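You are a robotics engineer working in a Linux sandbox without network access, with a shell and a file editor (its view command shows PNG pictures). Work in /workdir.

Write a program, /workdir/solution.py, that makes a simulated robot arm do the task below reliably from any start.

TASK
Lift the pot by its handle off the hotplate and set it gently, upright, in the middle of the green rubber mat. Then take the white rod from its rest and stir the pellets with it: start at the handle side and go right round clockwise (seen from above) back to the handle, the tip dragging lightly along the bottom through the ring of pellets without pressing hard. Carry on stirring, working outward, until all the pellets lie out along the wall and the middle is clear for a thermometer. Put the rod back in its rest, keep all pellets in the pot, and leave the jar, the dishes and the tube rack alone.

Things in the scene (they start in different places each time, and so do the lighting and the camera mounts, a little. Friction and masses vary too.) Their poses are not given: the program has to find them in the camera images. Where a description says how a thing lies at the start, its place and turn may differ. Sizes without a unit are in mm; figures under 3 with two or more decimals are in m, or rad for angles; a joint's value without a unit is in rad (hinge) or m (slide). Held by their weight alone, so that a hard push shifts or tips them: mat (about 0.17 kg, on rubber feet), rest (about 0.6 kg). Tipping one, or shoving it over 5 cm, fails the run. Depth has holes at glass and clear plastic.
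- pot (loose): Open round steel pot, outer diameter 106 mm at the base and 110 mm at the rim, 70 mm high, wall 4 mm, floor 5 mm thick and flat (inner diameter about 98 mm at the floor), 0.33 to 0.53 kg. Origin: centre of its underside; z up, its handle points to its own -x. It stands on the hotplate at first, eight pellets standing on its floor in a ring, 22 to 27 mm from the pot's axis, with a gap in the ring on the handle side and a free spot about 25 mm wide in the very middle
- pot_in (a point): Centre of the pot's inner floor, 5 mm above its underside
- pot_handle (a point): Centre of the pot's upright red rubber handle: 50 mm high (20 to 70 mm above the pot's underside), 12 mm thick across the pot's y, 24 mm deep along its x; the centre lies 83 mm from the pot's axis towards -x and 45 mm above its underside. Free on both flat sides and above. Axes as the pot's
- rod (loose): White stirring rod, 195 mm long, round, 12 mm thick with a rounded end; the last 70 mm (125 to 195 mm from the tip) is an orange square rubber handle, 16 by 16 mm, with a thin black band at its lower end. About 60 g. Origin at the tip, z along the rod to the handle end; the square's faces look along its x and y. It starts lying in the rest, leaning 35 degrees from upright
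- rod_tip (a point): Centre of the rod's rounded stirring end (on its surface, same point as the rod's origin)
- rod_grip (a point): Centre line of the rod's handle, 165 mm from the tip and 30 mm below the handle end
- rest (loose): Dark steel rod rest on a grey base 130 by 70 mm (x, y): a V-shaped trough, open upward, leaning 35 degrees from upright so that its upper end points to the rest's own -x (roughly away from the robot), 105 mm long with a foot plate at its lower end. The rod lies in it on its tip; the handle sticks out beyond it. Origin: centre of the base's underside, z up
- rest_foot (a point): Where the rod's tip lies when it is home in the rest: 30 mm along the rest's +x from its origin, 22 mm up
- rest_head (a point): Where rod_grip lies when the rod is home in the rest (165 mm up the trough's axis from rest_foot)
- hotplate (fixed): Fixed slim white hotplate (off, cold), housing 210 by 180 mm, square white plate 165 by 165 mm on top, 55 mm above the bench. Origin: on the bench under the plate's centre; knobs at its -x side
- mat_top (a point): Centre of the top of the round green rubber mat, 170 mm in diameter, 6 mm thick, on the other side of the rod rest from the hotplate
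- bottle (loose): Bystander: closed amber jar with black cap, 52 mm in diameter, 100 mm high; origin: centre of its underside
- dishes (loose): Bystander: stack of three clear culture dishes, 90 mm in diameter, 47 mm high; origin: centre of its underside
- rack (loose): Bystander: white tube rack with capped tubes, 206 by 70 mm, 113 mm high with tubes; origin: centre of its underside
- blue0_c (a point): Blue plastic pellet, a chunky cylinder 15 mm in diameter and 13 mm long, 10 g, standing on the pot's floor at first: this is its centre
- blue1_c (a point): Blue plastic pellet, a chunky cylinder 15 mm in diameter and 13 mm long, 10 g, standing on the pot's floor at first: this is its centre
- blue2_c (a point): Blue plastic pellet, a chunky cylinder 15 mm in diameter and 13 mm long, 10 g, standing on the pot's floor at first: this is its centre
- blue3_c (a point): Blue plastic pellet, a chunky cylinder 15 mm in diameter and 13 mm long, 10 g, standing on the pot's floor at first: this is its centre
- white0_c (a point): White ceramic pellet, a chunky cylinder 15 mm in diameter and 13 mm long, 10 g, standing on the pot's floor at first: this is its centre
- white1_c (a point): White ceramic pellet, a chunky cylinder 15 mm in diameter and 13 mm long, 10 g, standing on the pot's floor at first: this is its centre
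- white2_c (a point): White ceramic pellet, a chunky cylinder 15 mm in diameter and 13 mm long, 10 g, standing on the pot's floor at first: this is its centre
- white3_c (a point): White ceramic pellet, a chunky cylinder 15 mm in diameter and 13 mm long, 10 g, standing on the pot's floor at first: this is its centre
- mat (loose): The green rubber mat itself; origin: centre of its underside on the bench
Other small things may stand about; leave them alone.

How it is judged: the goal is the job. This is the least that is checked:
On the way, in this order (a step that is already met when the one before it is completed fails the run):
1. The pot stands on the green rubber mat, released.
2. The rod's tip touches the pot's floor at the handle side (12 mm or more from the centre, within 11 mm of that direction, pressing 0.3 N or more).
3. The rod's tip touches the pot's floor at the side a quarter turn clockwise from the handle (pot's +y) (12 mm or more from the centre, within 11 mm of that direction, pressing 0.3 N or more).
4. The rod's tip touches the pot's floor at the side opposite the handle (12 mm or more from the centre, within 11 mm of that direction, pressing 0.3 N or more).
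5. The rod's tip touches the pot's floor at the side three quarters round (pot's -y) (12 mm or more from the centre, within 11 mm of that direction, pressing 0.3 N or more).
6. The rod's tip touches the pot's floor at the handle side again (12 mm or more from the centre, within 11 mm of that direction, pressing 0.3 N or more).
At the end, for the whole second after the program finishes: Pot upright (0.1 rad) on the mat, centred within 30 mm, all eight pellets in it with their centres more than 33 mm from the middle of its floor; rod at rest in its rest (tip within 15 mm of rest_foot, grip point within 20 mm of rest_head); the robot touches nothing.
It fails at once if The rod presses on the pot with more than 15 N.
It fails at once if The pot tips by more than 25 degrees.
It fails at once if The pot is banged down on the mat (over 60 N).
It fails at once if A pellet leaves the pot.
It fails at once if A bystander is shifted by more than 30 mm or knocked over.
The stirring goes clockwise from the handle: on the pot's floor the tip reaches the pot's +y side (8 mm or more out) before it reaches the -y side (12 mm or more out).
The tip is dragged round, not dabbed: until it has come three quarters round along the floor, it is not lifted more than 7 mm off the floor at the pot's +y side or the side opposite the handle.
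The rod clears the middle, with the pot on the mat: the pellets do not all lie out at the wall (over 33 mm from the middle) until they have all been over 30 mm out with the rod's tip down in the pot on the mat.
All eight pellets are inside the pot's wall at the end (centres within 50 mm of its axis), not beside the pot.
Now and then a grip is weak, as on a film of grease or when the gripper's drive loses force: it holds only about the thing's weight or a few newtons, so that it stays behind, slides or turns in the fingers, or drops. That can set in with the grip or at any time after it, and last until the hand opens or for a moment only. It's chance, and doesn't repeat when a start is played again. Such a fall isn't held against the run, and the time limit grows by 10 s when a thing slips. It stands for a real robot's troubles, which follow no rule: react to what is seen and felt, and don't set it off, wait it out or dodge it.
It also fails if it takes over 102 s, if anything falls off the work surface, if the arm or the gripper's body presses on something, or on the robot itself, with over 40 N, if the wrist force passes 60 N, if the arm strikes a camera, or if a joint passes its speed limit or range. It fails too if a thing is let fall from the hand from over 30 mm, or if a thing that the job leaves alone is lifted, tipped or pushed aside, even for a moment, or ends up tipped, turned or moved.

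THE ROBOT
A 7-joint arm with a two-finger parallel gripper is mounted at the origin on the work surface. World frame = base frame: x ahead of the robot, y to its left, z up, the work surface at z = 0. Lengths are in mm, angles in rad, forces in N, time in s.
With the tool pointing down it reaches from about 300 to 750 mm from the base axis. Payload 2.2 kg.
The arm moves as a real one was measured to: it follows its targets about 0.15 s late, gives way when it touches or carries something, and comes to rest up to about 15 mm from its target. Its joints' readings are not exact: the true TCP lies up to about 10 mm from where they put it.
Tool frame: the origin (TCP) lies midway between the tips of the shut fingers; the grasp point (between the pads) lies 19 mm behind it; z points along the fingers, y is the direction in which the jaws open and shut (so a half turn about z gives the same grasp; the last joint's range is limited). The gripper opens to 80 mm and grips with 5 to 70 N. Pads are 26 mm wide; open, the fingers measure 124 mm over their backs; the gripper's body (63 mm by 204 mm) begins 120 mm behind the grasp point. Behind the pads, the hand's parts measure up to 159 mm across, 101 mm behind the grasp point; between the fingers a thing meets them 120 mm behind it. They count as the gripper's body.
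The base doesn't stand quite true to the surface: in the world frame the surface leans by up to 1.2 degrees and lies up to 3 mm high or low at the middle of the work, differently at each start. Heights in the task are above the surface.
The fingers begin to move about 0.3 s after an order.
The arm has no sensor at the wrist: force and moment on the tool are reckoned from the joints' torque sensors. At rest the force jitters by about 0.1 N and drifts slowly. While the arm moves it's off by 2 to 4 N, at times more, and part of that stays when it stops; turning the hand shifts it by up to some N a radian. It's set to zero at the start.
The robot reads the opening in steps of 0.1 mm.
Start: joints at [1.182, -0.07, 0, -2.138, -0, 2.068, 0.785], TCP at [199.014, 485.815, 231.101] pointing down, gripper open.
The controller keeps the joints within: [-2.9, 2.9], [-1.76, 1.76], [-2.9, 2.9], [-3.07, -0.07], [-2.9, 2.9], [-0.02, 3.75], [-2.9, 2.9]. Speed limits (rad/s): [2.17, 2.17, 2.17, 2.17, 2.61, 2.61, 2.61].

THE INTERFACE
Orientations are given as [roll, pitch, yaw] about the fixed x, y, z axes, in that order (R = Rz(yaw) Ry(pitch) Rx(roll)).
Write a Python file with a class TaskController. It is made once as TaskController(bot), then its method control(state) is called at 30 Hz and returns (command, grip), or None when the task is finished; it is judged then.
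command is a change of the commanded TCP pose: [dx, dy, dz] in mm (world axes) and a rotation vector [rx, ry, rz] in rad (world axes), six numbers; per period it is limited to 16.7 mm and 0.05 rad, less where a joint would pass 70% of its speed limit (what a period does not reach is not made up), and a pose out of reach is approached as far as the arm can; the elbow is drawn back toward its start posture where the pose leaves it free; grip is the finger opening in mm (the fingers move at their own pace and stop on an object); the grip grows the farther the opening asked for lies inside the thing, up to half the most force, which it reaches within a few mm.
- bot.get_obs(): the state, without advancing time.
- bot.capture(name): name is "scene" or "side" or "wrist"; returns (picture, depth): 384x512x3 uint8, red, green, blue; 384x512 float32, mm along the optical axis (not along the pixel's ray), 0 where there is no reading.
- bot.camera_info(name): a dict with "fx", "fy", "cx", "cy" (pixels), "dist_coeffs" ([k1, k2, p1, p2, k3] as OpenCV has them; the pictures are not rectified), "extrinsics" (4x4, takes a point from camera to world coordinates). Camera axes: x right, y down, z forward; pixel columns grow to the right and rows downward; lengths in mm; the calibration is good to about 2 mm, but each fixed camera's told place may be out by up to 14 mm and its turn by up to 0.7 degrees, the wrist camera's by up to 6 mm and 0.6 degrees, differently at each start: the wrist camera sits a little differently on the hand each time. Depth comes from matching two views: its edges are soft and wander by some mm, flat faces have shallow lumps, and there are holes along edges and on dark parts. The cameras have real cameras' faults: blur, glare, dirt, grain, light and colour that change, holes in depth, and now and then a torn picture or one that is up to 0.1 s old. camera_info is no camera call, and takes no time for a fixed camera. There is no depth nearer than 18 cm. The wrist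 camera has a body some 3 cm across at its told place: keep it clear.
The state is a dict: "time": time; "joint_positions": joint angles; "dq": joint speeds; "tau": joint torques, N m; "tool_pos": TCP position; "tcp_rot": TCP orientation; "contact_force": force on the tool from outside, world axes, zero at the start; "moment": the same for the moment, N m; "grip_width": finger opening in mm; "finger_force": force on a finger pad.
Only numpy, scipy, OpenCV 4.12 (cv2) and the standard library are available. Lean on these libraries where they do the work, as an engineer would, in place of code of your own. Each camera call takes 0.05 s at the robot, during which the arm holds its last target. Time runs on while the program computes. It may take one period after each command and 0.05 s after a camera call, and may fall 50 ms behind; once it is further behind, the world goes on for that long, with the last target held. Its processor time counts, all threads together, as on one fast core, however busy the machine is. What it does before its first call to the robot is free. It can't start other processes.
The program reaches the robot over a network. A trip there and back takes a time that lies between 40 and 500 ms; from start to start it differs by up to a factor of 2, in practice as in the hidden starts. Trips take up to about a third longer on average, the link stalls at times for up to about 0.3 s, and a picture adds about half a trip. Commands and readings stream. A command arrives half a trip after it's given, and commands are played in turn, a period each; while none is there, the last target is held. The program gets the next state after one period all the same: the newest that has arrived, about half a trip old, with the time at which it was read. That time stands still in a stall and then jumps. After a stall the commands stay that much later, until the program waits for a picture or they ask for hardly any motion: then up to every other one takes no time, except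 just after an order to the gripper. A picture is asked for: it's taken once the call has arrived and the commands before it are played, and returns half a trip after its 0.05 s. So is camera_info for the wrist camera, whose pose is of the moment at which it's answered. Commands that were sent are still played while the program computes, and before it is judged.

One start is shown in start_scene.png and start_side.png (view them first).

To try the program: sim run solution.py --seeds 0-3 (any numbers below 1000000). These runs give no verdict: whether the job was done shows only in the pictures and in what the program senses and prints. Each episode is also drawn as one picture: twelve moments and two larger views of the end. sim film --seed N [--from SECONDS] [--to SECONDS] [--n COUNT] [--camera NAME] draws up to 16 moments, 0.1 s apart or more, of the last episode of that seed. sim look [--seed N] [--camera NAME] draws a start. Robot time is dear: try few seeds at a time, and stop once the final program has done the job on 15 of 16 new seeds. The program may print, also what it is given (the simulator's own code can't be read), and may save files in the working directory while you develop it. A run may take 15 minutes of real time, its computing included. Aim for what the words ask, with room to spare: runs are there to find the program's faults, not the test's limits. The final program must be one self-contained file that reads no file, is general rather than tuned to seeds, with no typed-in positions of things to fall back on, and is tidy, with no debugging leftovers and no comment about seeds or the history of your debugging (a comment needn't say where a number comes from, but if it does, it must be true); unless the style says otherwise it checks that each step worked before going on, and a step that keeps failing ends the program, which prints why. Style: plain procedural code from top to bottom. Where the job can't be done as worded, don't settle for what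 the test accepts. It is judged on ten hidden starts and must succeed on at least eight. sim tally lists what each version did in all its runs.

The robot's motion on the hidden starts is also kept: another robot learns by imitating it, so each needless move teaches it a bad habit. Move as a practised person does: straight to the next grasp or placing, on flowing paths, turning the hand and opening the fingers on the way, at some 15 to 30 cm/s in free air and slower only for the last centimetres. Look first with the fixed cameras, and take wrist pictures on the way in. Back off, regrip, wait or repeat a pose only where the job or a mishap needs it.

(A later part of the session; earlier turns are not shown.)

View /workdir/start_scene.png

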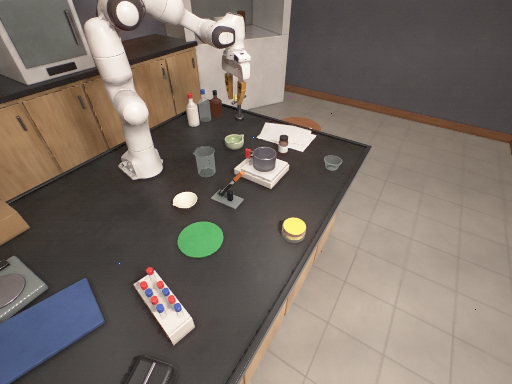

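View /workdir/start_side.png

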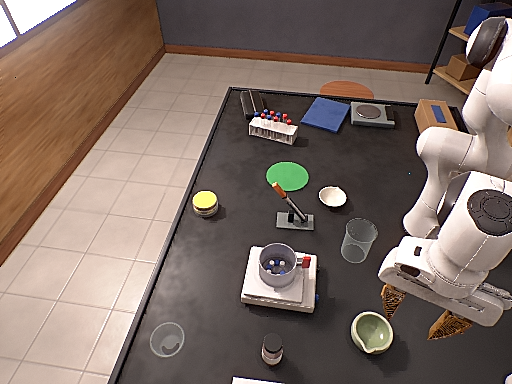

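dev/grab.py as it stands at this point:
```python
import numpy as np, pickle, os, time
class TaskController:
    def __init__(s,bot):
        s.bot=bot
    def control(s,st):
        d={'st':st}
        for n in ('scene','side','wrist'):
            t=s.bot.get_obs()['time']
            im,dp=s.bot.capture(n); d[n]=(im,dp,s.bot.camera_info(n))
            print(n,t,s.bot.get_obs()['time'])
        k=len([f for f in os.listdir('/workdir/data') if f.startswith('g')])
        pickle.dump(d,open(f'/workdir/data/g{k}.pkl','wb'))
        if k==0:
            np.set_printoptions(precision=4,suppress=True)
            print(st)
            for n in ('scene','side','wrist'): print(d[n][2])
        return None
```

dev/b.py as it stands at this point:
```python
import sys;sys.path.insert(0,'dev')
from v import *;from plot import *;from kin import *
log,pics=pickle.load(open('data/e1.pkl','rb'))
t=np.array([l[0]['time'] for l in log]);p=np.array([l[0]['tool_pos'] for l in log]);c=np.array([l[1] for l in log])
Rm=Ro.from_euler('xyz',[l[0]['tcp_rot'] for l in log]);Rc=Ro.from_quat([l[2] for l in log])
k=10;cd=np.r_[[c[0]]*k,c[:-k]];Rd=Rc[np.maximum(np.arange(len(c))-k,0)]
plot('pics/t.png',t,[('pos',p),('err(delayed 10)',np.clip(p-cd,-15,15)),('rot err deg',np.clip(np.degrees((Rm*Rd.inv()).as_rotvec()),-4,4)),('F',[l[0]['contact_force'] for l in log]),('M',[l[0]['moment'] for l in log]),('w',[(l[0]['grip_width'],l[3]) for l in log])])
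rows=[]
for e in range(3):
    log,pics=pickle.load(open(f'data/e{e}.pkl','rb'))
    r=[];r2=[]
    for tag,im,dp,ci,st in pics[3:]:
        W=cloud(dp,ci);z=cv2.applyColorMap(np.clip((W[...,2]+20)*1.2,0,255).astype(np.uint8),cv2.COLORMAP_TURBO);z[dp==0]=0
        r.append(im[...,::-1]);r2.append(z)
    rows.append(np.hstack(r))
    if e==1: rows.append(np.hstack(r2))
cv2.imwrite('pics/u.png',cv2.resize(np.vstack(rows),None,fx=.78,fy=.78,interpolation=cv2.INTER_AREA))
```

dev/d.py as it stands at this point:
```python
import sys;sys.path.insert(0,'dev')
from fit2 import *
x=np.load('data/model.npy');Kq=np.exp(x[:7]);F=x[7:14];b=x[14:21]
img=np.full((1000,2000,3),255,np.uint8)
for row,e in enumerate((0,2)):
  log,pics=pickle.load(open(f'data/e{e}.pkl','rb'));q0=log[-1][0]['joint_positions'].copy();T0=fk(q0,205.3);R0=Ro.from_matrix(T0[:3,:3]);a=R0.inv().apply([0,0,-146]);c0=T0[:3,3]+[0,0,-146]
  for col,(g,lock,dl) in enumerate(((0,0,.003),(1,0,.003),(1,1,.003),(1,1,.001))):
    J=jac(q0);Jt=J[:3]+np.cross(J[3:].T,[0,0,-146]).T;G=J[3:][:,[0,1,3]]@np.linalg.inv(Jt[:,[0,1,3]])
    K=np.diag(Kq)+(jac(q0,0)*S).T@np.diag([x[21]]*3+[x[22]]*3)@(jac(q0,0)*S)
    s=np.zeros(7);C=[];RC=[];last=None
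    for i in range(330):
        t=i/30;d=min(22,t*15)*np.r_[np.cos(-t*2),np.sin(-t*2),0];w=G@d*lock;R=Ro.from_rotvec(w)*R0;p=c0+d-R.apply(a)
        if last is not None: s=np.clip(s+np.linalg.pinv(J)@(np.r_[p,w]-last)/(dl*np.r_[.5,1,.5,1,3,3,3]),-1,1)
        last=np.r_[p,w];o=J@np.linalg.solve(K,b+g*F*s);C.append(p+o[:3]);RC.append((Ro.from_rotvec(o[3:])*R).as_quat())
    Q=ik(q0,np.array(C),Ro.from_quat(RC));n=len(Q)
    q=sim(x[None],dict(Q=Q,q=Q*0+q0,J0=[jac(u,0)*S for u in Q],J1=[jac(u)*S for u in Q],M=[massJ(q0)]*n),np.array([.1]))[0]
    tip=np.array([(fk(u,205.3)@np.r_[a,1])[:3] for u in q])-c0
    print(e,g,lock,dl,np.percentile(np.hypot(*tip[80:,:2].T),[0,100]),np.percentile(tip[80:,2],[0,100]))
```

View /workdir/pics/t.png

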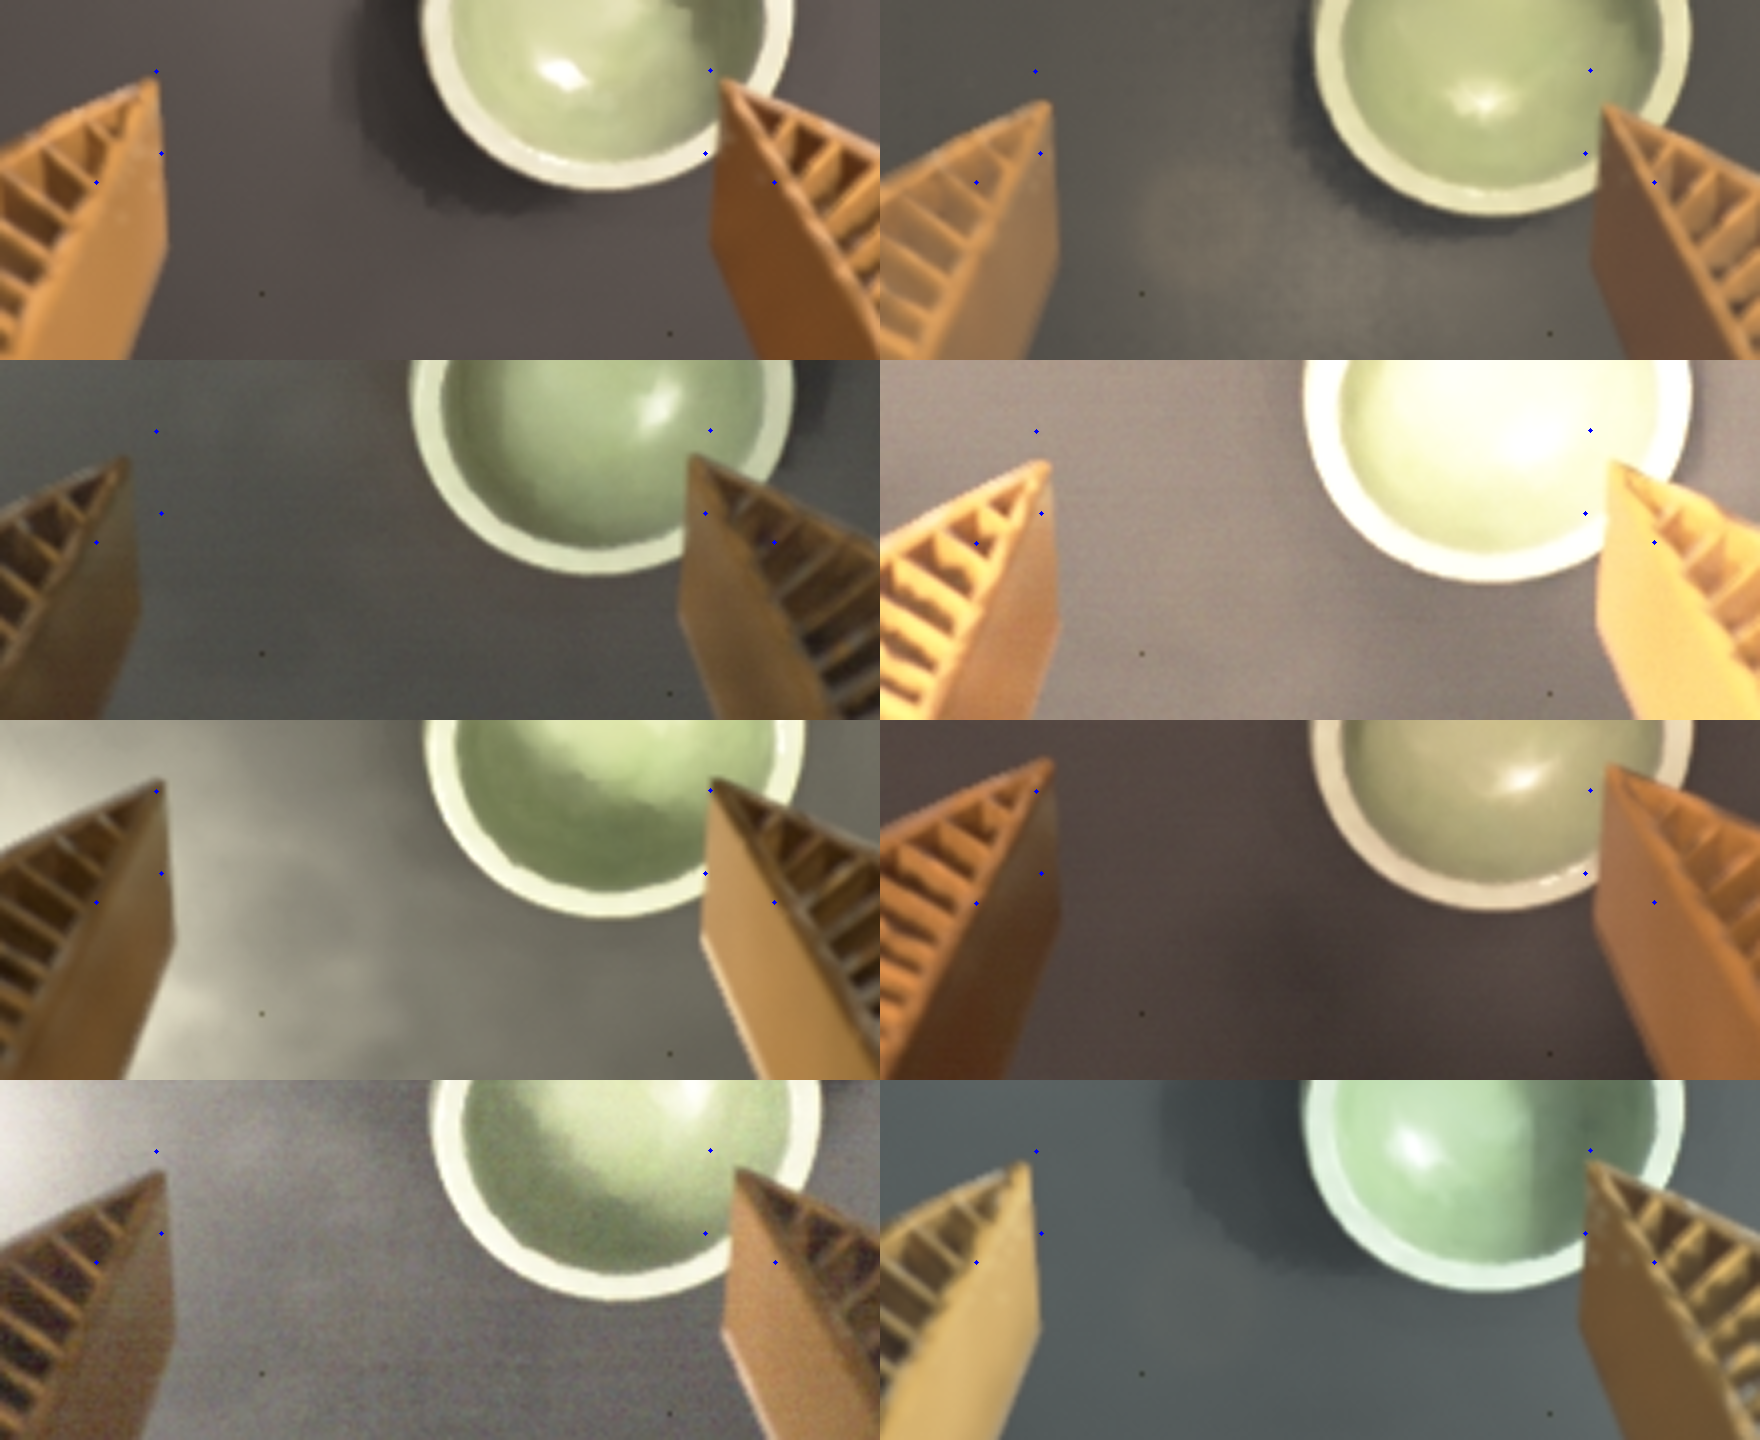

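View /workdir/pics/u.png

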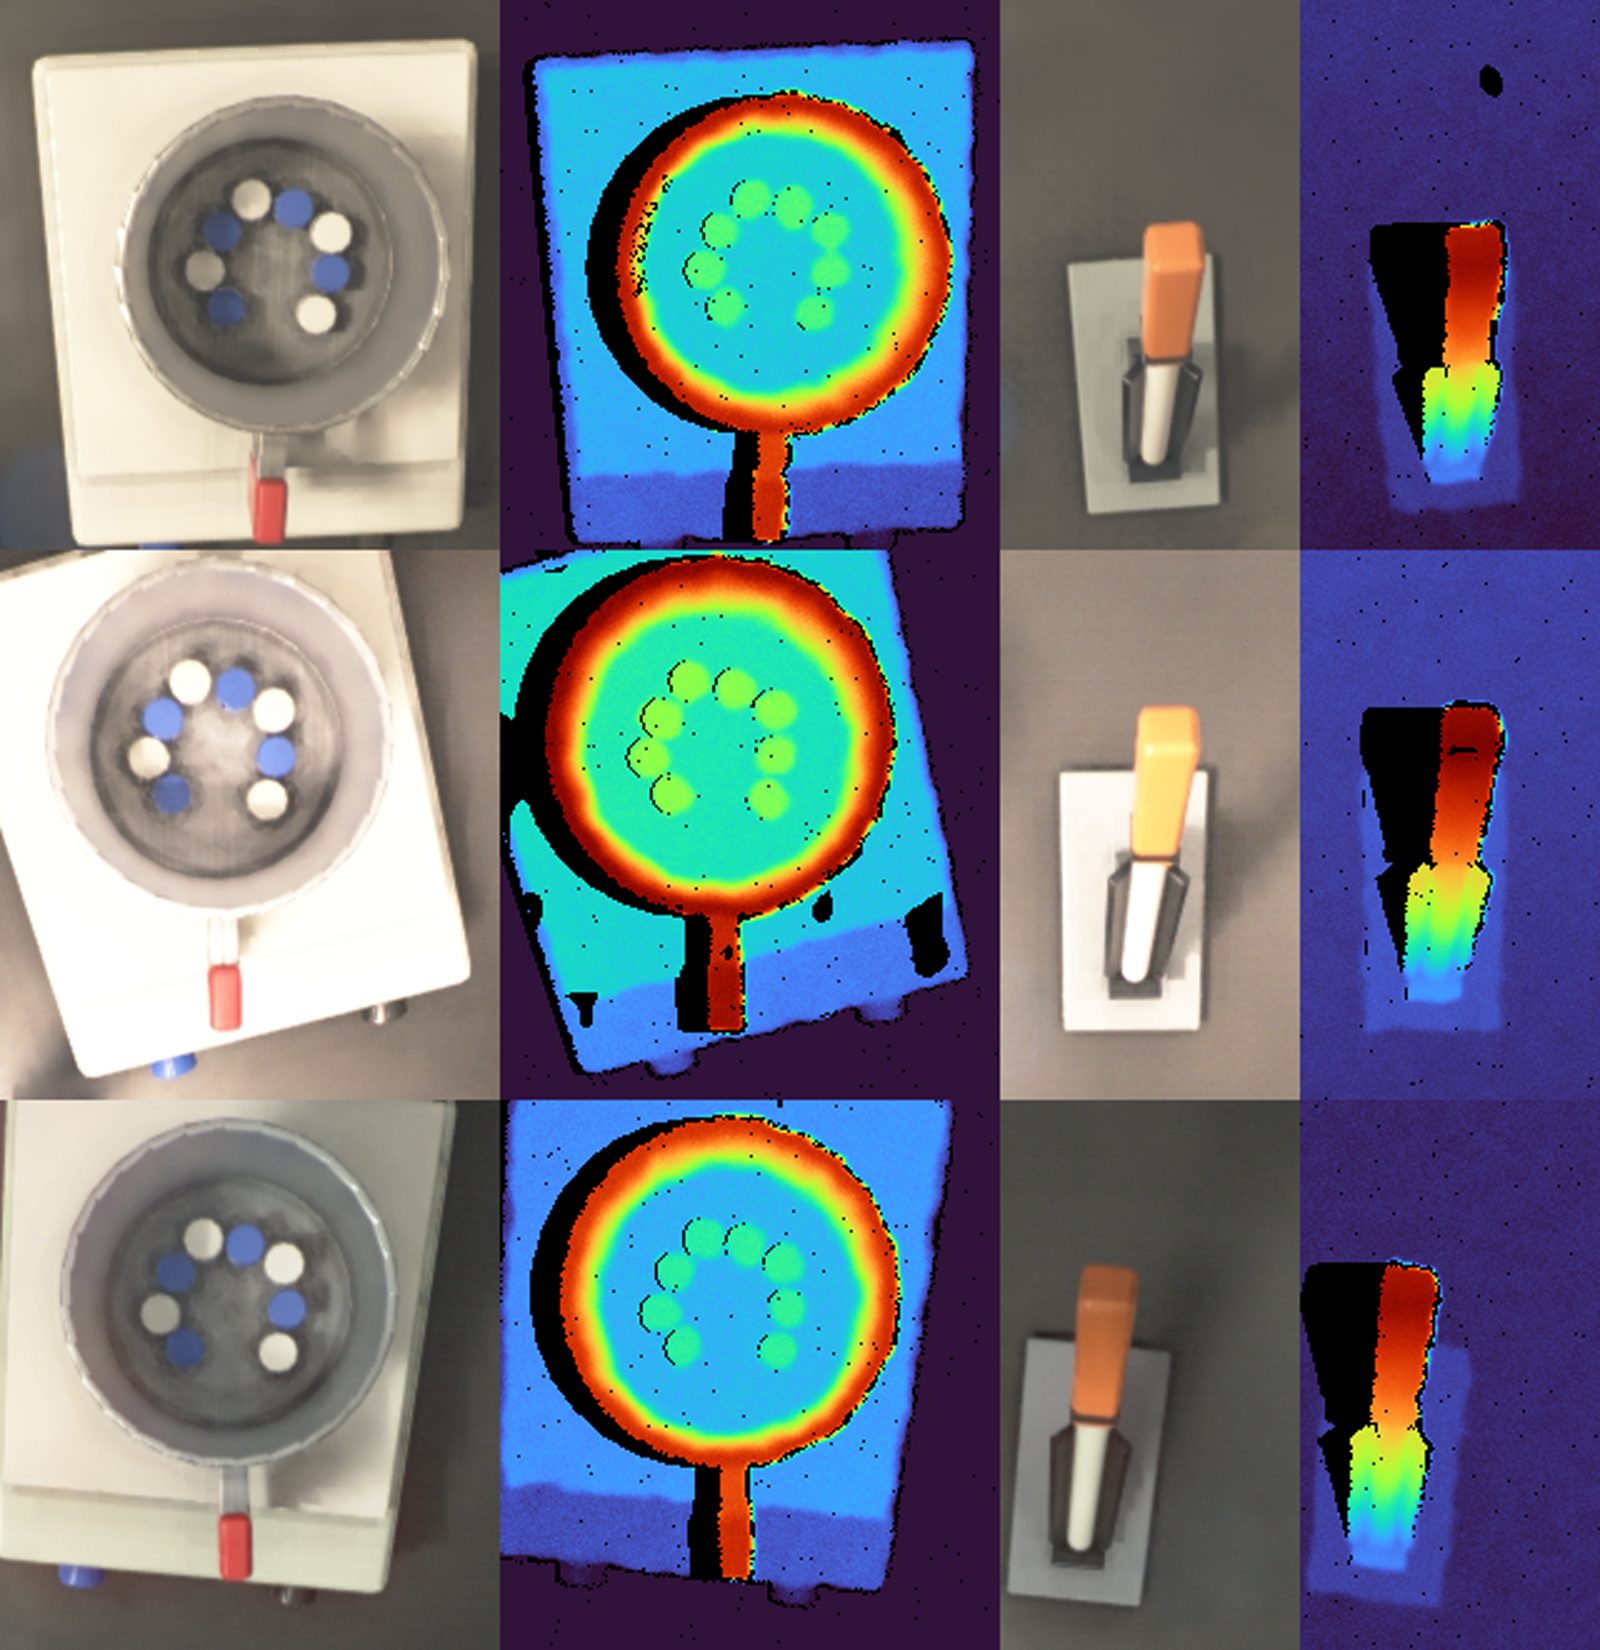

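```bash
cd /workdir; cat > solution.py <<'E'
"""Move the pot to the mat, stir the pellets out to the wall, put the rod back."""
from collections import deque
from types import SimpleNamespace

import cv2
import numpy as np
from scipy.interpolate import BSpline
from scipy.ndimage import map_coordinates, uniform_filter1d
from scipy.optimize import brute, least_squares
from scipy.spatial.transform import Rotation

DT = 1 / 30
UP = np.array([0.0, 0.0, 1.0])

PLATE_TOP, MAT_TOP, MAT_RADIUS = 55, 6, 85
POT_HEIGHT, POT_FLOOR, HANDLE_OUT = 70, 5, 83
ROD_LEAN, ROD_GRIP, FOOT_HEIGHT = np.radians(35), 165, 22
PAD_BACK = 19

LINKS = [(0, 333, 0), (0, 0, -90), (0, 316, 90), (82.5, 0, 90), (-82.5, 384, -90), (0, 0, 90), (88, 0, 90)]
FLANGE, TOOL = 107, 205.3
JOINT_STIFFNESS = np.diag([40.0, 30, 50, 25, 35, 25, 10])
FLANGE_STIFFNESS = np.diag([750.0, 750, 750, 14, 14, 14])
JOINT_FRICTION = np.array([0.4, 1.2, 0.25, 0.95, 0.65, 0.8, 0.4])
TURNAROUND = np.array([2, 4, 2, 4, 10, 10, 10]) * 1e-3
SI = np.array([1e-3, 1e-3, 1e-3, 1, 1, 1])


class Failure(Exception):
    """A step could not be done."""


def unit(v):
    return v / np.linalg.norm(v)


def heading(angle):
    return np.array([np.cos(angle), np.sin(angle), 0.0])


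def hand(yaw, tilt=0.0):
    return Rotation.from_euler("xyz", [np.pi, tilt, yaw])


def rod_axis(yaw):
    return heading(yaw) * np.sin(ROD_LEAN) + UP * np.cos(ROD_LEAN)


# ---------------------------------------------------------------- pictures

def make_camera(info):
    matrix = np.array([[info["fx"], 0, info["cx"]], [0, info["fy"], info["cy"]], [0, 0, 1.0]])
    distortion = np.array(info["dist_coeffs"], float)
    pixels = np.mgrid[0:512, 0:384].T.reshape(-1, 1, 2).astype(np.float32)
    rays = cv2.undistortPoints(pixels, matrix, distortion).reshape(384, 512, 2)
    return SimpleNamespace(matrix=matrix, distortion=distortion, rays=np.dstack([rays, np.ones((384, 512))]),
                           pose=np.array(info["extrinsics"], float))


def project(camera, pose, points):
    local = (points.reshape(-1, 3) - pose[:3, 3]) @ pose[:3, :3]
    return cv2.projectPoints(local, np.zeros(3), np.zeros(3), camera.matrix, camera.distortion)[0].reshape(-1, 2)


def sample(image, pixels):
    return cv2.remap(image, pixels[None].astype(np.float32), None, cv2.INTER_LINEAR)[0]


def make_view(camera, pose, picture, depth):
    picture = cv2.GaussianBlur(picture.astype(np.float32), (0, 0), 0.7)
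    points = camera.rays @ pose[:3, :3].T * depth[..., None] + pose[:3, 3]
    x, y, z = points.transpose(2, 0, 1)
    inside = (depth > 0) & (x > 280) & (np.hypot(x, y) < 850) & (abs(y) < 560) & (abs(z) < 260)
    points, colours = points[inside], picture[inside] + 6
    rows = np.c_[points[:, :2], np.ones(len(points))]
    plane = np.zeros(3)
    for band in (35, 18, 8, 4):
        near = np.flatnonzero(abs(rows @ plane - points[:, 2]) < band)[::7]
        plane = np.linalg.lstsq(rows[near], points[near, 2], rcond=None)[0]
    colours /= np.median(colours[near], axis=0)
    return SimpleNamespace(camera=camera, pose=pose, picture=picture, points=points, plane=plane,
                           height=points[:, 2] - rows @ plane, tint=colours / colours.sum(1, keepdims=True))


def bench_z(view, point):
    return view.plane @ [point[0], point[1], 1]


def level(view):
    eye = view.pose[:3, 3]
    rays = view.points - eye
    view.points = eye + rays * ((view.height - eye[2]) / rays[:, 2])[:, None]
    view.plane = np.zeros(3)
    return view


CELL, CORNER, GRID = 4, np.array([250, -600]), (170, 300)


def cover(points, inner, outer):
    cells = np.round((points[:, :2] - CORNER) / CELL).astype(int).clip(0, np.array(GRID) - 1)
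    grid = np.zeros(GRID, np.float32)
    grid[cells[:, 0], cells[:, 1]] = 1
    grid = cv2.morphologyEx(grid, cv2.MORPH_CLOSE, np.ones((3, 3)))
    n = outer // CELL + 1
    radius = np.hypot(*np.mgrid[-n:n + 1, -n:n + 1]) * CELL
    ring = ((radius >= inner) & (radius <= outer)).astype(np.float32)
    return cv2.filter2D(grid, -1, ring / ring.sum(), borderType=cv2.BORDER_CONSTANT)


def peak(score):
    return np.r_[CORNER + CELL * np.array(np.unravel_index(score.argmax(), GRID)), 0.0], score.max()


def apart(points, centre):
    return np.linalg.norm(points[..., :2] - centre[:2], axis=-1)


def find_mat(view):
    red, green, blue = view.tint.T
    mat = view.points[(green - np.maximum(red, blue) > 0.04) & (abs(view.height) < 18)]
    centre, score = peak(cover(mat, 0, MAT_RADIUS) - cover(mat, 88, 100))
    return SimpleNamespace(at=centre + MAT_TOP * UP, score=score) if score > 0.3 else None


def find_pot(view, base):
    points, height = view.points, view.height - base
    top = points[(height > 45) & (height < 85)]
    centre, score = peak(cover(top, 44, 60) - cover(top, 0, 34) - cover(top, 66, 90))
    if score < 0.3:
        return None
    rim = points[(height > 56) & (height < 85) & (abs(apart(points, centre) - 52) < 11)]
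    if len(rim) < 20:
        return None
    centre[:2] = least_squares(lambda c: apart(rim, c) - c[2], np.r_[centre[:2], 52], loss="soft_l1").x[:2]
    centre[2] = bench_z(view, centre) + base
    near = (abs(apart(points, centre) - 84) < 16) & (height > 35) & (height < 85)
    if near.sum() < 3:
        return SimpleNamespace(at=centre, score=score, yaw=None)
    turns = (centre - points[near])[:, :2] @ [1, 1j]
    turns /= abs(turns)
    weight = 0.02 + (view.tint[near, 0] - view.tint[near, 1:].max(1)).clip(0)
    trial = np.exp(1j * np.radians(np.arange(0, 360, 3)))
    together = (trial[:, None] * turns.conj()).real > np.cos(0.2)
    best = together[(together @ weight).argmax()]
    return SimpleNamespace(at=centre, score=score, yaw=np.angle(weight[best] @ turns[best]))


def is_orange(view):
    red, green, blue = view.tint.T
    return (red - blue > 0.08) & (red - green > 0.02)


def find_rod(view):
    points = view.points
    orange = is_orange(view) & (view.height > 120) & (view.height < 200)
    centre, score = peak(cover(points[orange], 0, 25))
    handle = points[orange & (apart(points, centre) < 40)]
    if len(handle) < 8:
        return None
    middle = handle.mean(0)
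    around = points[(view.height > 55) & (apart(points, middle) < 100)] - middle
    around = around[::1 + len(around) // 500]
    yaws = np.radians(np.arange(-180, 180, 2))
    votes = [np.exp(-np.sum(np.cross(around, rod_axis(yaw)) ** 2, axis=1) / 200).sum() for yaw in yaws]
    return SimpleNamespace(at=middle, score=score, yaw=yaws[np.argmax(votes)])


def contrast(picture, inside, outside):
    return np.sqrt(np.linalg.norm(sample(picture, inside) - sample(picture, outside), axis=1))


def mount_error(camera, picture, opening):
    picture = cv2.GaussianBlur(picture.astype(np.float32), (0, 0), 0.7)
    outline = np.array([[13, 12, -32], [12.5, 1, 0], [12.5, 0, 0], [-12.5, 0, 0], [-12.5, 0, -30]]) + [0, opening / 2, 0]
    edges, normals = [], []
    for side in (1, -1):
        corners = project(camera, camera.mount, outline * [1, side, 1])
        for a, b in corners[[[0, 1], [2, 3], [3, 4]]]:
            edges.append(np.linspace(a, b, 14)[1:-1])
            normals.append(np.tile(unit(b - a)[::-1] * [1.2, -1.2], (12, 1)))
    edges, normals = np.vstack(edges), np.vstack(normals)
    shift = brute(lambda s: -contrast(picture, edges + s + normals, edges + s - normals).mean(),
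                  (slice(-15, 15.1, 1), slice(-15, 15.1, 1)))
    distance = -camera.mount[:3, 3] @ camera.mount[:3, 2]
    return camera.mount[:3, :2] @ (-shift / np.diag(camera.matrix)[:2] * distance)


def refine_rod(view, rod):
    yaw = rod.yaw
    side = heading(yaw + np.pi / 2)
    along, across = (view.points - rod.at) @ rod_axis(yaw), np.linalg.norm(np.cross(view.points - rod.at, rod_axis(yaw)), axis=1)
    orange = is_orange(view) & (abs(along) < 50) & (across < 22)
    shaft = (along < -55) & (along > -145) & (across < 16)
    light = sample(view.picture, project(view.camera, view.pose, view.points[shaft])).min(1)
    shaft = view.points[shaft][light > np.mean(np.percentile(light, [10, 90]))]
    handle = view.points[orange]
    face = handle[abs(view.height[orange] - 155) < 18].mean(0)
    gap = face - shaft.mean(0)
    yaw = np.arctan2(gap[1], gap[0])
    axis = rod_axis(yaw)
    on_axis = face - 7.5 * np.cross(axis, heading(yaw + np.pi / 2))
    grip_z = bench_z(view, face) + FOOT_HEIGHT + ROD_GRIP * axis[2]
    return SimpleNamespace(at=on_axis + axis * (grip_z - on_axis[2]) / axis[2], yaw=yaw)


# ---------------------------------------------------------------- motion

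def jacobians(joints):
    frame, axes, origins = np.eye(4), [], []
    for (a, d, twist), angle in zip(LINKS, joints):
        c, s, ct, st = np.cos(angle), np.sin(angle), np.cos(np.radians(twist)), np.sin(np.radians(twist))
        frame = frame @ [[c, -s, 0, a], [s * ct, c * ct, -st, -d * st], [s * st, c * st, ct, d * ct], [0, 0, 0, 1]]
        axes.append(frame[:3, 2])
        origins.append(frame[:3, 3])
    axes, origins = np.array(axes), np.array(origins)
    return [np.c_[np.cross(axes, origins[-1] + axes[-1] * out - origins), axes].T * SI[:, None]
            for out in (FLANGE, FLANGE + TOOL)]


def measured(arm):
    return np.array(arm.state["tool_pos"], float), Rotation.from_euler("xyz", arm.state["tcp_rot"])


def force(arm):
    return np.mean(list(arm.forces)[-4:], axis=0)


def step(arm, pos, rot, trim=False):
    flange, tool = jacobians(arm.state["joint_positions"])
    motion = np.r_[pos - arm.pos, (rot * arm.rot.inv()).as_rotvec()]
    arm.drag = np.clip(arm.drag + np.linalg.pinv(tool) @ (motion * SI) / TURNAROUND, -1, 1)
    stiffness = JOINT_STIFFNESS + flange.T @ FLANGE_STIFFNESS @ flange
    lead = tool @ np.linalg.solve(stiffness, JOINT_FRICTION * arm.drag) / SI
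    arm.pos, arm.rot = pos, rot
    arm.trail.append(pos)
    if trim:
        errors = np.array(arm.trail)[:-6] - arm.state["tool_pos"]
        error = errors[np.linalg.norm(errors, axis=1).argmin()]
        arm.trim = np.clip(arm.trim + 1.2 * DT * error.clip(-4, 4), -14, 14)
    shift = pos + lead[:3] + arm.trim - arm.sent_pos
    turn = (Rotation.from_rotvec(lead[3:]) * rot * arm.sent_rot.inv()).as_rotvec()
    share = 1 / max(1, np.linalg.norm(shift) / 16, np.linalg.norm(turn) / 0.048)
    arm.sent_pos = arm.sent_pos + shift * share
    arm.sent_rot = Rotation.from_rotvec(turn * share) * arm.sent_rot
    return np.r_[shift, turn] * share


def glide(arm, poses, speed=260, end_speed=0, trim=True):
    start = arm.rot
    control = np.array([np.r_[p, 220 * (r * start.inv()).as_rotvec()] for p, r in [(arm.pos, start)] + poses])
    degree = min(3, len(control) - 1)
    knots = np.r_[[0] * degree, np.linspace(0, 1, len(control) - degree + 1), [1] * degree]
    path = BSpline(knots, control, degree)(np.linspace(0, 1, 200))
    steps = np.maximum(np.linalg.norm(np.diff(path, axis=0), axis=1), 1e-6)
    length = np.r_[0, np.cumsum(steps)]
    bend = np.linalg.norm(np.gradient(np.gradient(path, length, axis=0), length, axis=0), axis=1)
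    accel = 600
    pace = np.minimum(speed, np.sqrt(accel / (bend + 1e-6)))
    pace[0], pace[-1] = 0, end_speed
    gain = 2 * accel * abs(length[:, None] - length)
    pace = np.sqrt((pace ** 2 + gain).min(1))
    times = np.r_[0, np.cumsum(2 * steps / (pace[1:] + pace[:-1]))]
    clock = np.arange(-2 * DT, times[-1] + 3 * DT, DT)
    done = uniform_filter1d(np.interp(clock, times, length) + end_speed * (clock - times[-1]).clip(0), 5, mode="nearest")
    for s in done[1:]:
        point = np.array([np.interp(s, length, column) for column in path.T])
        yield step(arm, point[:3], Rotation.from_rotvec(point[3:] / 220) * start, trim)
        if s >= length[-1]:
            break


def hold(arm, seconds, trim=False):
    for _ in range(round(seconds / DT)):
        yield step(arm, arm.pos, arm.rot, trim)


def settle(arm, within=None, patience=1.0):
    for tick in range(round(patience / DT)):
        off = np.linalg.norm(arm.state["tool_pos"] - arm.pos)
        speed = np.linalg.norm(jacobians(arm.state["joint_positions"])[1][:3] @ arm.state["dq"]) * 1000
        if speed < 10 and off < (within or 10):
            return
        yield step(arm, arm.pos, arm.rot, True)


def feel(arm, direction, reach, threshold, speed=20):
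    base = np.mean(arm.forces, axis=0)
    for _ in range(round(reach / speed / DT)):
        yield step(arm, arm.pos + direction * speed * DT, arm.rot)
        if (base - force(arm)) @ direction > threshold:
            return True
    return False


def close(arm):
    arm.grip = 0
    widths = deque(maxlen=4)
    for _ in range(60):
        yield step(arm, arm.pos, arm.rot)
        widths.append(arm.state["grip_width"])
        if len(widths) == 4 and np.ptp(widths) < 0.4 and (arm.state["finger_force"] > 1 or widths[-1] < 3):
            break


def release(arm, opening):
    width = arm.state["grip_width"]
    arm.grip = opening
    for _ in range(45):
        yield step(arm, arm.pos, arm.rot)
        if arm.state["grip_width"] > width + 5:
            break


def tool_frame(arm):
    pos, rot = measured(arm)
    return np.block([[rot.as_matrix(), pos[:, None]], [0, 0, 0, 1]])


def wrist_view(bot, arm):
    picture, depth = bot.capture("wrist")
    arm.state = bot.get_obs()
    return make_view(arm.camera, tool_frame(arm) @ arm.camera.mount, picture, depth)


def fixed_views(bot):
    cameras = {name: make_camera(bot.camera_info(name)) for name in ("side", "scene")}
    return [level(make_view(camera, camera.pose, *bot.capture(name))) for name, camera in cameras.items()]


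def agree(finds):
    finds = sorted((f for f in finds if f), key=lambda f: -f.score)
    if not finds:
        return None
    same = [f for f in finds if apart(f.at, finds[0].at) < 55]
    result = SimpleNamespace(at=np.mean([f.at for f in same], axis=0))
    yaws = [f.yaw for f in same if getattr(f, "yaw", None) is not None]
    result.yaw = np.angle(np.exp(1j * np.array(yaws)).sum())
    return result


def rod_grasp(rod):
    for tilt in np.radians(np.arange(27, -1, -1)):
        rot = hand(rod.yaw, tilt)
        axis = rot.apply(UP)
        seventh = rod.at - axis * (FLANGE + TOOL - PAD_BACK)
        outward = unit(np.cross(np.cross(axis, seventh - 333 * UP), axis))
        if np.linalg.norm(seventh - 88 * outward - 333 * UP) < 692:
            break
    return rod.at + PAD_BACK * axis, rot, tilt


def job(bot, arm):
    arm.pos, arm.rot = measured(arm)
    arm.sent_pos, arm.sent_rot = arm.pos, arm.rot
    arm.trail.extend([arm.pos] * 24)
    views = fixed_views(bot)
    mat, pot, rod = (agree(map(f, views)) for f in (find_mat, lambda v: find_pot(v, PLATE_TOP), find_rod))
    arm.camera = make_camera(bot.camera_info("wrist"))
    arm.camera.mount = np.linalg.inv(tool_frame(arm)) @ arm.camera.pose
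    error = mount_error(arm.camera, bot.capture("wrist")[0], arm.state["grip_width"])
    arm.camera.mount[:3, 3] += error
    print("mount", error, mat, pot, rod)

    arm.grip = 44
    look = pot.at - 70 * heading(pot.yaw) + (POT_HEIGHT + 85) * UP
    yield from glide(arm, [(np.r_[(arm.pos[:2] + look[:2]) / 2, 270], hand(pot.yaw)), (look, hand(pot.yaw))], 290)
    yield from settle(arm)
    seen = find_pot(wrist_view(bot, arm), PLATE_TOP)
    print("pot", seen)
    shift = (seen.at - pot.at) * [1, 1, 0]
    grasp = seen.at - HANDLE_OUT * heading(seen.yaw) + 20 * UP
    yield from glide(arm, [(grasp + 90 * UP, hand(seen.yaw)), (grasp + 50 * UP, hand(seen.yaw)), (grasp, hand(seen.yaw))], 180)
    yield from settle(arm, 2)
    empty = force(arm)
    yield from close(arm)
    print("closed", arm.state["time"], arm.state["grip_width"], arm.state["finger_force"], measured(arm)[0] - grasp)
    yaw = rod.yaw
    down = mat.at + shift - HANDLE_OUT * heading(yaw) + 20 * UP
    high = 250
    yield from glide(arm, [(np.r_[grasp[:2], high], hand(seen.yaw)), (np.r_[(grasp + down)[:2] / 2, high + 10], hand((seen.yaw + yaw) / 2)),
                           (np.r_[down[:2], high], hand(yaw)), (down + 22 * UP, hand(yaw))], 240, 20)
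    yield from settle(arm)
    wrist_view(bot, arm)
    print("weight", force(arm) - empty)
    touched = yield from feel(arm, -UP, 50, 4)
    print("down", touched, arm.state["time"], measured(arm)[0] - down)
    yield from release(arm, 44)
    pos, rot = measured(arm)
    pot = SimpleNamespace(at=pos + rot.apply([HANDLE_OUT, 0, 20]), yaw=yaw)

    look = rod.at + shift - 75 * heading(rod.yaw) + 70 * UP
    arm.trim[2] = 2
    yield from glide(arm, [(arm.pos + 90 * UP, arm.rot), (np.r_[arm.pos[:2], look[2]], arm.rot), (look, hand(rod.yaw, 0.05))])
    yield from settle(arm)
    view = wrist_view(bot, arm)
    coarse = find_rod(view)
    rod = refine_rod(view, coarse)
    grasp, rot, tilt = rod_grasp(rod)
    print("rod", coarse, rod, np.degrees(tilt))
    out = np.cross(rod_axis(rod.yaw), heading(rod.yaw + np.pi / 2))
    yield from glide(arm, [(grasp + 40 * out + 15 * UP, rot), (grasp, rot)], 180)
    yield from settle(arm, 2)
    wrist_view(bot, arm)
    yield from close(arm)
    wrist_view(bot, arm)
    home_pos, home_rot = measured(arm)
    print("closed", arm.state["time"], arm.state["grip_width"], arm.state["finger_force"], home_pos - grasp)
    tip = home_rot.inv().apply(rod.at - ROD_GRIP * rod_axis(rod.yaw) - home_pos) * [1, 0, 1]
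    upright = hand(rod.yaw, tilt - ROD_LEAN)
    start = pot.at - 18 * heading(pot.yaw) + POT_FLOOR * UP - upright.apply(tip)
    yield from glide(arm, [(grasp + 25 * out + 25 * UP, rot), (grasp + 50 * out + 100 * UP, hand(rod.yaw, tilt - ROD_LEAN / 2)),
                           (start + 130 * UP, upright), (start + 95 * UP, upright)])
    yield from settle(arm)
    view = wrist_view(bot, arm)
    seen = find_pot(view, MAT_TOP)
    print("pot", pot, seen, tip)
    floor = seen.at + POT_FLOOR * UP - upright.apply(tip)
    yield from glide(arm, [(floor - 18 * heading(pot.yaw) + 50 * UP, upright), (floor - 18 * heading(pot.yaw) + 12 * UP, upright)], 150, 15)
    touched = yield from feel(arm, -UP, 35, 2, 15)
    floor[2] = measured(arm)[0][2] - 3
    print("touch", touched, arm.state["time"], floor[2] + 3 + upright.apply(tip)[2] - seen.at[2] - POT_FLOOR)
    for i in range(330):
        t = i * DT
        turn = 2.0 * (t - 0.3 * (1 - np.exp(-t / 0.3)))
        radius = np.interp(turn / (2 * np.pi), [0, 1, 2], [18, 18, 25])
        yield step(arm, floor - radius * heading(pot.yaw - turn), upright)
    yield from settle(arm)
    wrist_view(bot, arm)
    yield from glide(arm, [(floor + 30 * UP, upright), (floor + 95 * UP - 20 * heading(pot.yaw), upright)])
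    yield from settle(arm)
    wrist_view(bot, arm)
    yield from glide(arm, [(floor + 140 * UP, upright), (grasp + 50 * out + 100 * UP, hand(rod.yaw, tilt - ROD_LEAN / 2)),
                           (home_pos + 25 * out + 25 * UP, home_rot), (home_pos + 5 * out + 7 * UP, home_rot)], 260, 15)
    yield from glide(arm, [(home_pos, home_rot)], 20)
    yield from settle(arm, 2)
    yield from release(arm, 44)
    yield from glide(arm, [(grasp + 40 * out + 15 * UP, rot), (look, hand(rod.yaw, 0.05))])
    yield from settle(arm)
    view = wrist_view(bot, arm)
    print("rod", refine_rod(view, find_rod(view)))


class TaskController:
    def __init__(self, bot):
        self.arm = SimpleNamespace(grip=80.0, drag=np.zeros(7), trim=np.array([0, 0, 1.5]),
                                   trail=deque(maxlen=24), forces=deque(maxlen=12))
        self.commands = job(bot, self.arm)

    def control(self, state):
        self.arm.state = state
        self.arm.forces.append(state["contact_force"])
        try:
            return next(self.commands), self.arm.grip
        except StopIteration:
            return None
        except Failure as reason:
            print("Stopped:", reason)
            return None
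E
cat > dev/hook.py <<'E'

import pickle as _pk, traceback as _tb, os as _os
np.set_printoptions(precision=2, suppress=True, linewidth=170)
class _Bot:
    def __init__(s,bot): s.b=bot; s.pics=[]; s.info={}
    def get_obs(s): return s.b.get_obs()
    def camera_info(s,n): s.info[n]=s.b.camera_info(n); return s.info[n]
    def capture(s,n):
        r=s.b.capture(n); s.pics.append((n,r[0],r[1],s.b.get_obs())); return r
_TC=TaskController
class TaskController(_TC):
    def __init__(s,bot):
        s.B=_Bot(bot); s.log=[]; super().__init__(s.B); s.fn=None; s.n=0
    def save(s):
        if not s.fn:
            k=0
            while True:
                try: open(f'/workdir/data/r{k}.pkl','x').close(); break
                except FileExistsError: k+=1
            s.fn=f'/workdir/data/r{k}.pkl'; print('LOG',k)
        cam=getattr(s.arm,'camera',None)
        _pk.dump(dict(log=s.log,pics=s.B.pics,info=s.B.info,mount=getattr(cam,'mount',None)),open(s.fn,'wb'))
    def control(s,st):
        try: r=super().control(st)
        except Exception: print(_tb.format_exc()); r=None
        a=s.arm
        if r is None: s.save(); return None
        s.log.append((st,a.pos.copy(),a.rot.as_quat(),a.grip,a.sent_pos.copy(),a.trim.copy(),a.sent_rot.as_quat()))
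        if len(s.log)%150==0: s.save()
        return r
E
cat > dev/run.sh <<'E'
cd /workdir; cat solution.py dev/hook.py > dev/logged.py; sim run dev/logged.py --seeds $1
E
cat > dev/g.py <<'E'
import sys;sys.path.insert(0,'.')
from solution import *;import pickle,time
np.set_printoptions(precision=2,suppress=True,linewidth=170)
class B:
    def __init__(s,d):s.d=d
    def camera_info(s,n):return s.d[n][2]
    def capture(s,n):return s.d[n][:2]
r=[]
for k in range(8):
    d=pickle.load(open(f'data/g{k}.pkl','rb'));arm=SimpleNamespace(state=d['st'])
    c=make_camera(d['wrist'][2]);c.mount=np.linalg.inv(tool_frame(arm))@c.pose
    t=time.time();e=mount_error(c,d['wrist'][0],d['st']['grip_width']);c.mount[:3,3]+=e;print(e,time.time()-t)
    im=cv2.resize(d['wrist'][0][200:290,130:390,::-1],None,fx=3,fy=3,interpolation=cv2.INTER_CUBIC)
    for s in(1,-1):
        o=(np.array([[13, 12, -32], [12.5, 1, 0], [12.5, 0, 0], [-12.5, 0, 0], [-12.5, 0, -30]])+[0,d['st']['grip_width']/2,0])*[1,s,1]
        cv2.polylines(im,[((project(c,c.mount,o)+.5-[130,200])*3).astype(np.int32)],0,(255,0,0))
    r.append(im)
    v=fixed_views(B(d));print([agree(map(f,v)) for f in(find_mat,lambda v:find_pot(v,55),find_rod)])
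cv2.imwrite('pics/t.png',np.vstack([np.hstack(r[i:i+2]) for i in range(0,8,2)]))
for e in range(3):
    log,pics=pickle.load(open(f'data/e{e}.pkl','rb'))
    for tag,im,dp,ci,st in pics[3:6]:
        c=make_camera(ci);t=time.time();v=make_view(c,c.pose,im,dp)
        print(tag,v.plane,find_pot(v,55) if 'pot' in tag else (find_rod(v),refine_rod(v,find_rod(v))),time.time()-t)
E
python3 dev/g.py | sed 's/namespace//g;s/np.float[0-9]*//g;s/array//g'
```

View /workdir/pics/t.png

```text
[ 0.77 -0.95  0.22] 0.031372785568237305
[(at=([566., 326.,   6.]), yaw=(0.0)), (at=([ 565.32, -129.21,   55.  ]), yaw=(-0.23399596227090244)), (at=([574.77, 100.37, 150.62]), yaw=(0.0174532925199433))]
[ 2.58 -1.84  0.74] 0.021755218505859375
[(at=([ 580., -106.,    6.]), yaw=(0.0)), (at=([555.14, 340.76,  55.  ]), yaw=(-0.2813908382737022)), (at=([594.74, 121.23, 151.76]), yaw=(0.03490658503988659))]
[2.91 3.47 0.84] 0.022371292114257812
[(at=([562., 356.,   6.]), yaw=(0.0)), (at=([ 550.26, -154.77,   55.  ]), yaw=(0.3588303192690928)), (at=([545.2 ,  99.59, 151.46]), yaw=(-0.017453292519943292))]
[ 4.46 -2.11  1.29] 0.022060871124267578
[(at=([ 604., -102.,    6.]), yaw=(0.0)), (at=([595.43, 337.82,  55.  ]), yaw=(-0.48370676406079627)), (at=([628.27, 141.15, 153.88]), yaw=(0.22689280275926285))]
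[-2.17 -1.44 -0.62] 0.022595643997192383
[(at=([ 500., -338.,    6.]), yaw=(0.0)), (at=([531.24, 135.8 ,  55.  ]), yaw=(-0.0900161674599777)), (at=([508.04, -77.81, 152.24]), yaw=(0.0174532925199433))]
[-5.83 -2.14 -1.68] 0.022525787353515625
[(at=([558., 324.,   6.]), yaw=(0.0)), (at=([ 509.74, -167.91,   55.  ]), yaw=(-0.0426281146565296)), (at=([584.28,  76.51, 150.34]), yaw=(0.05235987755982988))]
[ 1.27 -2.06  0.37] 0.022748231887817383
[(at=([ 664., -216.,    6.]), yaw=(0.0)), (at=([625.16, 248.51,  55.  ]), yaw=(-0.021740266167559925)), (at=([612.86, -18.56, 152.79]), yaw=(-0.20943951023931956))]
[1.38 0.44 0.4 ] 0.024120330810546875
[(at=([614., 218.,   6.]), yaw=(0.0)), (at=([ 596.93, -251.14,   55.  ]), yaw=(-0.28503208714273204)), (at=([614.81, -55.23, 151.69]), yaw=(-0.06981317007977318))]
pot110 [ 0.03  0.01 -9.48] (at=([557.06, 320.93,  63.79]), score=(0.6548913), yaw=(-0.3003099707088281)) 0.03777146339416504
pot50 [ 0.03  0.01 -9.49] (at=([555.89, 321.47,  63.85]), score=(0.6624612), yaw=(-0.29981126186819845)) 0.040677547454833984
rodA [  0.03  -0.   -10.12] ((at=([596.46,  96.38, 173.78]), score=(0.5454545), yaw=(-0.06981317007977318)), (at=([596.33,  96.36, 162.9 ]), yaw=(-0.06326120441267849))) 0.05998086929321289
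pot110 [ 0.03  0.02 -7.71] (at=([611.36, 317.12,  69.56]), score=(0.6148422), yaw=(-0.48438618650683596)) 0.03587818145751953
pot50 [ 0.03  0.02 -7.77] (at=([610.2 , 316.88,  69.73]), score=(0.5020057), yaw=(-0.4797687157038022)) 0.038973331451416016
rodA [ 0.02  0.01 -2.04] ((at=([649.04, 111.66, 176.27]), score=(0.3471074), yaw=(0.06981317007977318)), (at=([650.34, 108.77, 169.13]), yaw=(-0.006435201171511412))) 0.059729814529418945
pot110 [-0.01 -0.02  4.52] (at=([ 550.63, -158.54,   59.47]), score=(0.61891824), yaw=(0.33828715429035927)) 0.03993415832519531
pot50 [-0.   -0.02  4.8 ] (at=([ 550.13, -156.96,   60.06]), score=(0.61730075), yaw=(0.34016724150536043)) 0.04274106025695801
rodA [ 0.  -0.   3.6] ((at=([549.96,  99.27, 171.25]), score=(0.5454545), yaw=(-0.06981317007977318)), (at=([551.38,  99.13, 163.05]), yaw=(-0.07826579559423717))) 0.06225252151489258
```

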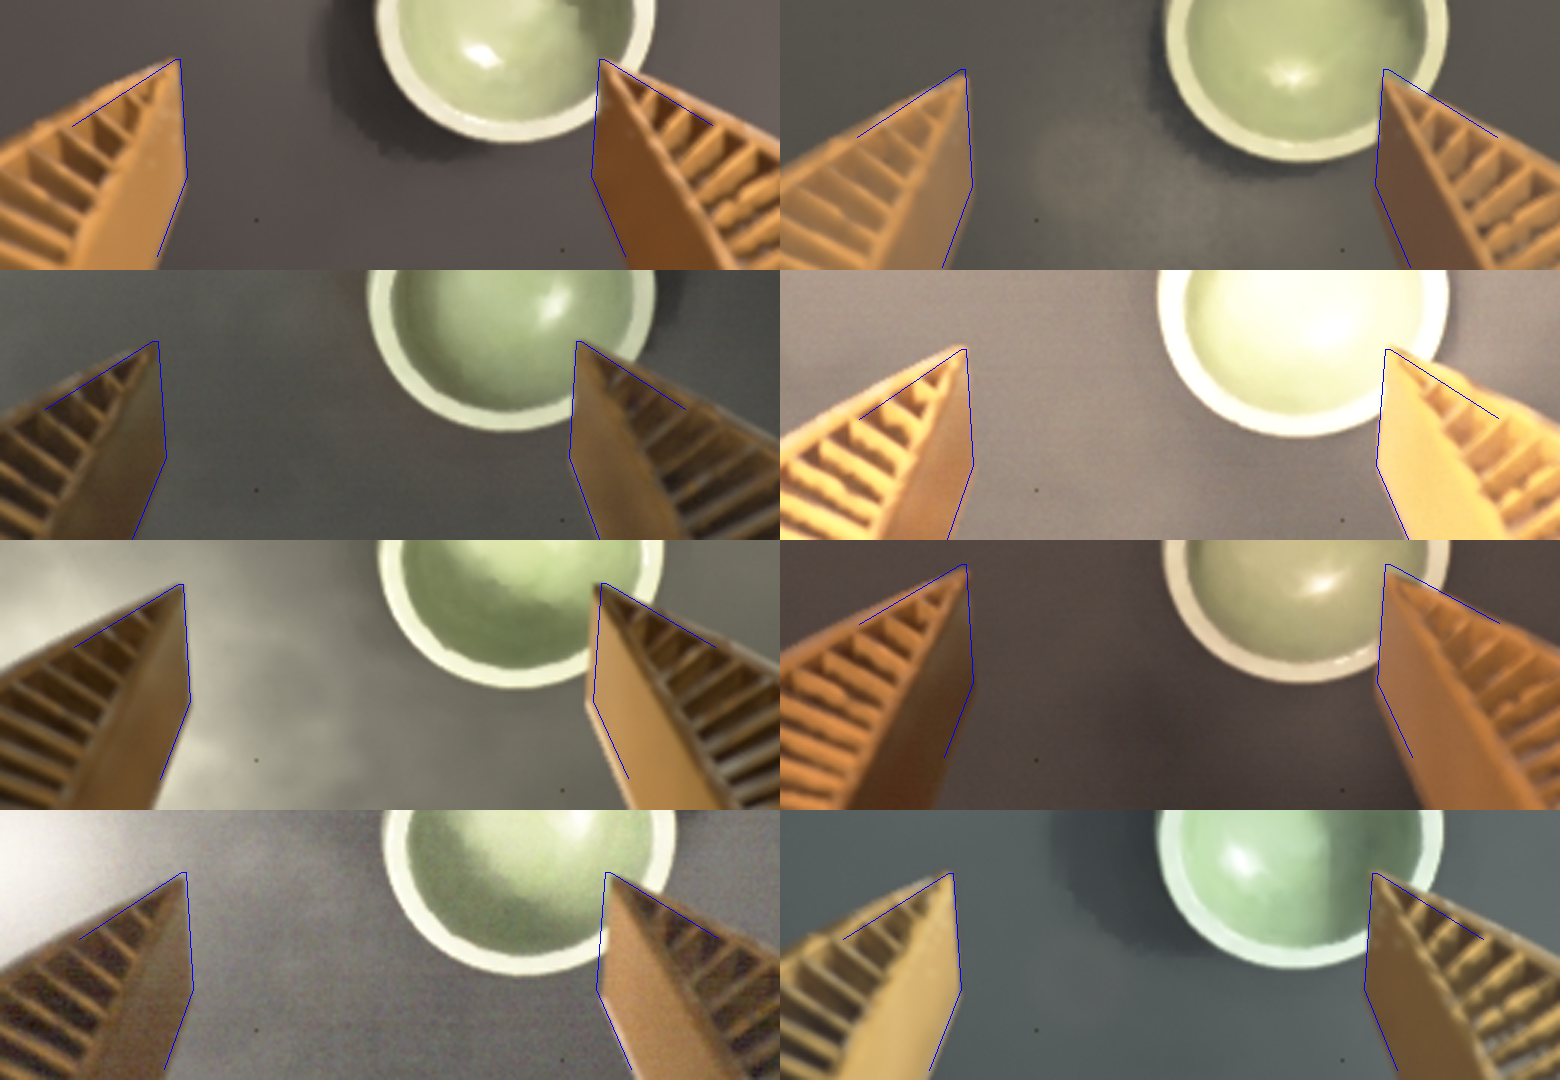

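```bash
cd /workdir; sed -i 's/\[13, 12, -32\]/[13, 14, -32]/' solution.py; sed -i "s#--seeds \$1#--seeds \$1 | sed 's/namespace//g;s/np.float[0-9]*//g;s/array//g'#" dev/run.sh; bash dev/run.sh 0
```

```text
seed 0: ran (44.59 s, 0.16 s of it while the program computed)
  peaks (forces smoothed over 0.04 s; joint_speed as a share of its limit): {'wrist_N': 7.76, 'joint_speed': 0.78}
  printed:
    mount [ 2.69 -1.93  0.78] (at=([ 606., -102.,    6.]), yaw=(0.0)) (at=([594.51, 337.93,  55.  ]), yaw=(-0.49017407646217226)) (at=([629.62, 139.71, 156.36]), yaw=(0.19198621771937624))
    pot (at=([614.32, 317.56,  68.41]), score=(0.6356755), yaw=(-0.48435979613142927))
    LOG 0
    closed 7.0667 10.331999999999999 34.96988986968063 [-0.47  2.34 -1.3 ]
    weight [-0.48  3.84 -5.31]
    down True 12.375 [2.13 3.17 7.5 ]
    rod (at=([649.97, 116.8 , 178.92]), score=(0.553719), yaw=(0.13962634015954636)) (at=([649.35, 116.68, 167.89]), yaw=(0.1104286383677356)) 20.0
    closed 19.0417 13.860000000000001 34.99589116217933 [ 3.55 -0.4   1.27]
    pot (at=([ 629.05, -118.03,   12.08]), yaw=(0.19198621771937624)) (at=([ 629.19, -121.56,   13.97]), score=(0.41075397), yaw=None) [-46.36  -0.   142.47]
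    touch True 23.4833 2.6987301605073952
    rod (at=([653.23, 116.29, 167.84]), yaw=(0.14549134966805605))
seed 0 drawn, picture: /workdir/pics/film_12_0.png
1 run
```

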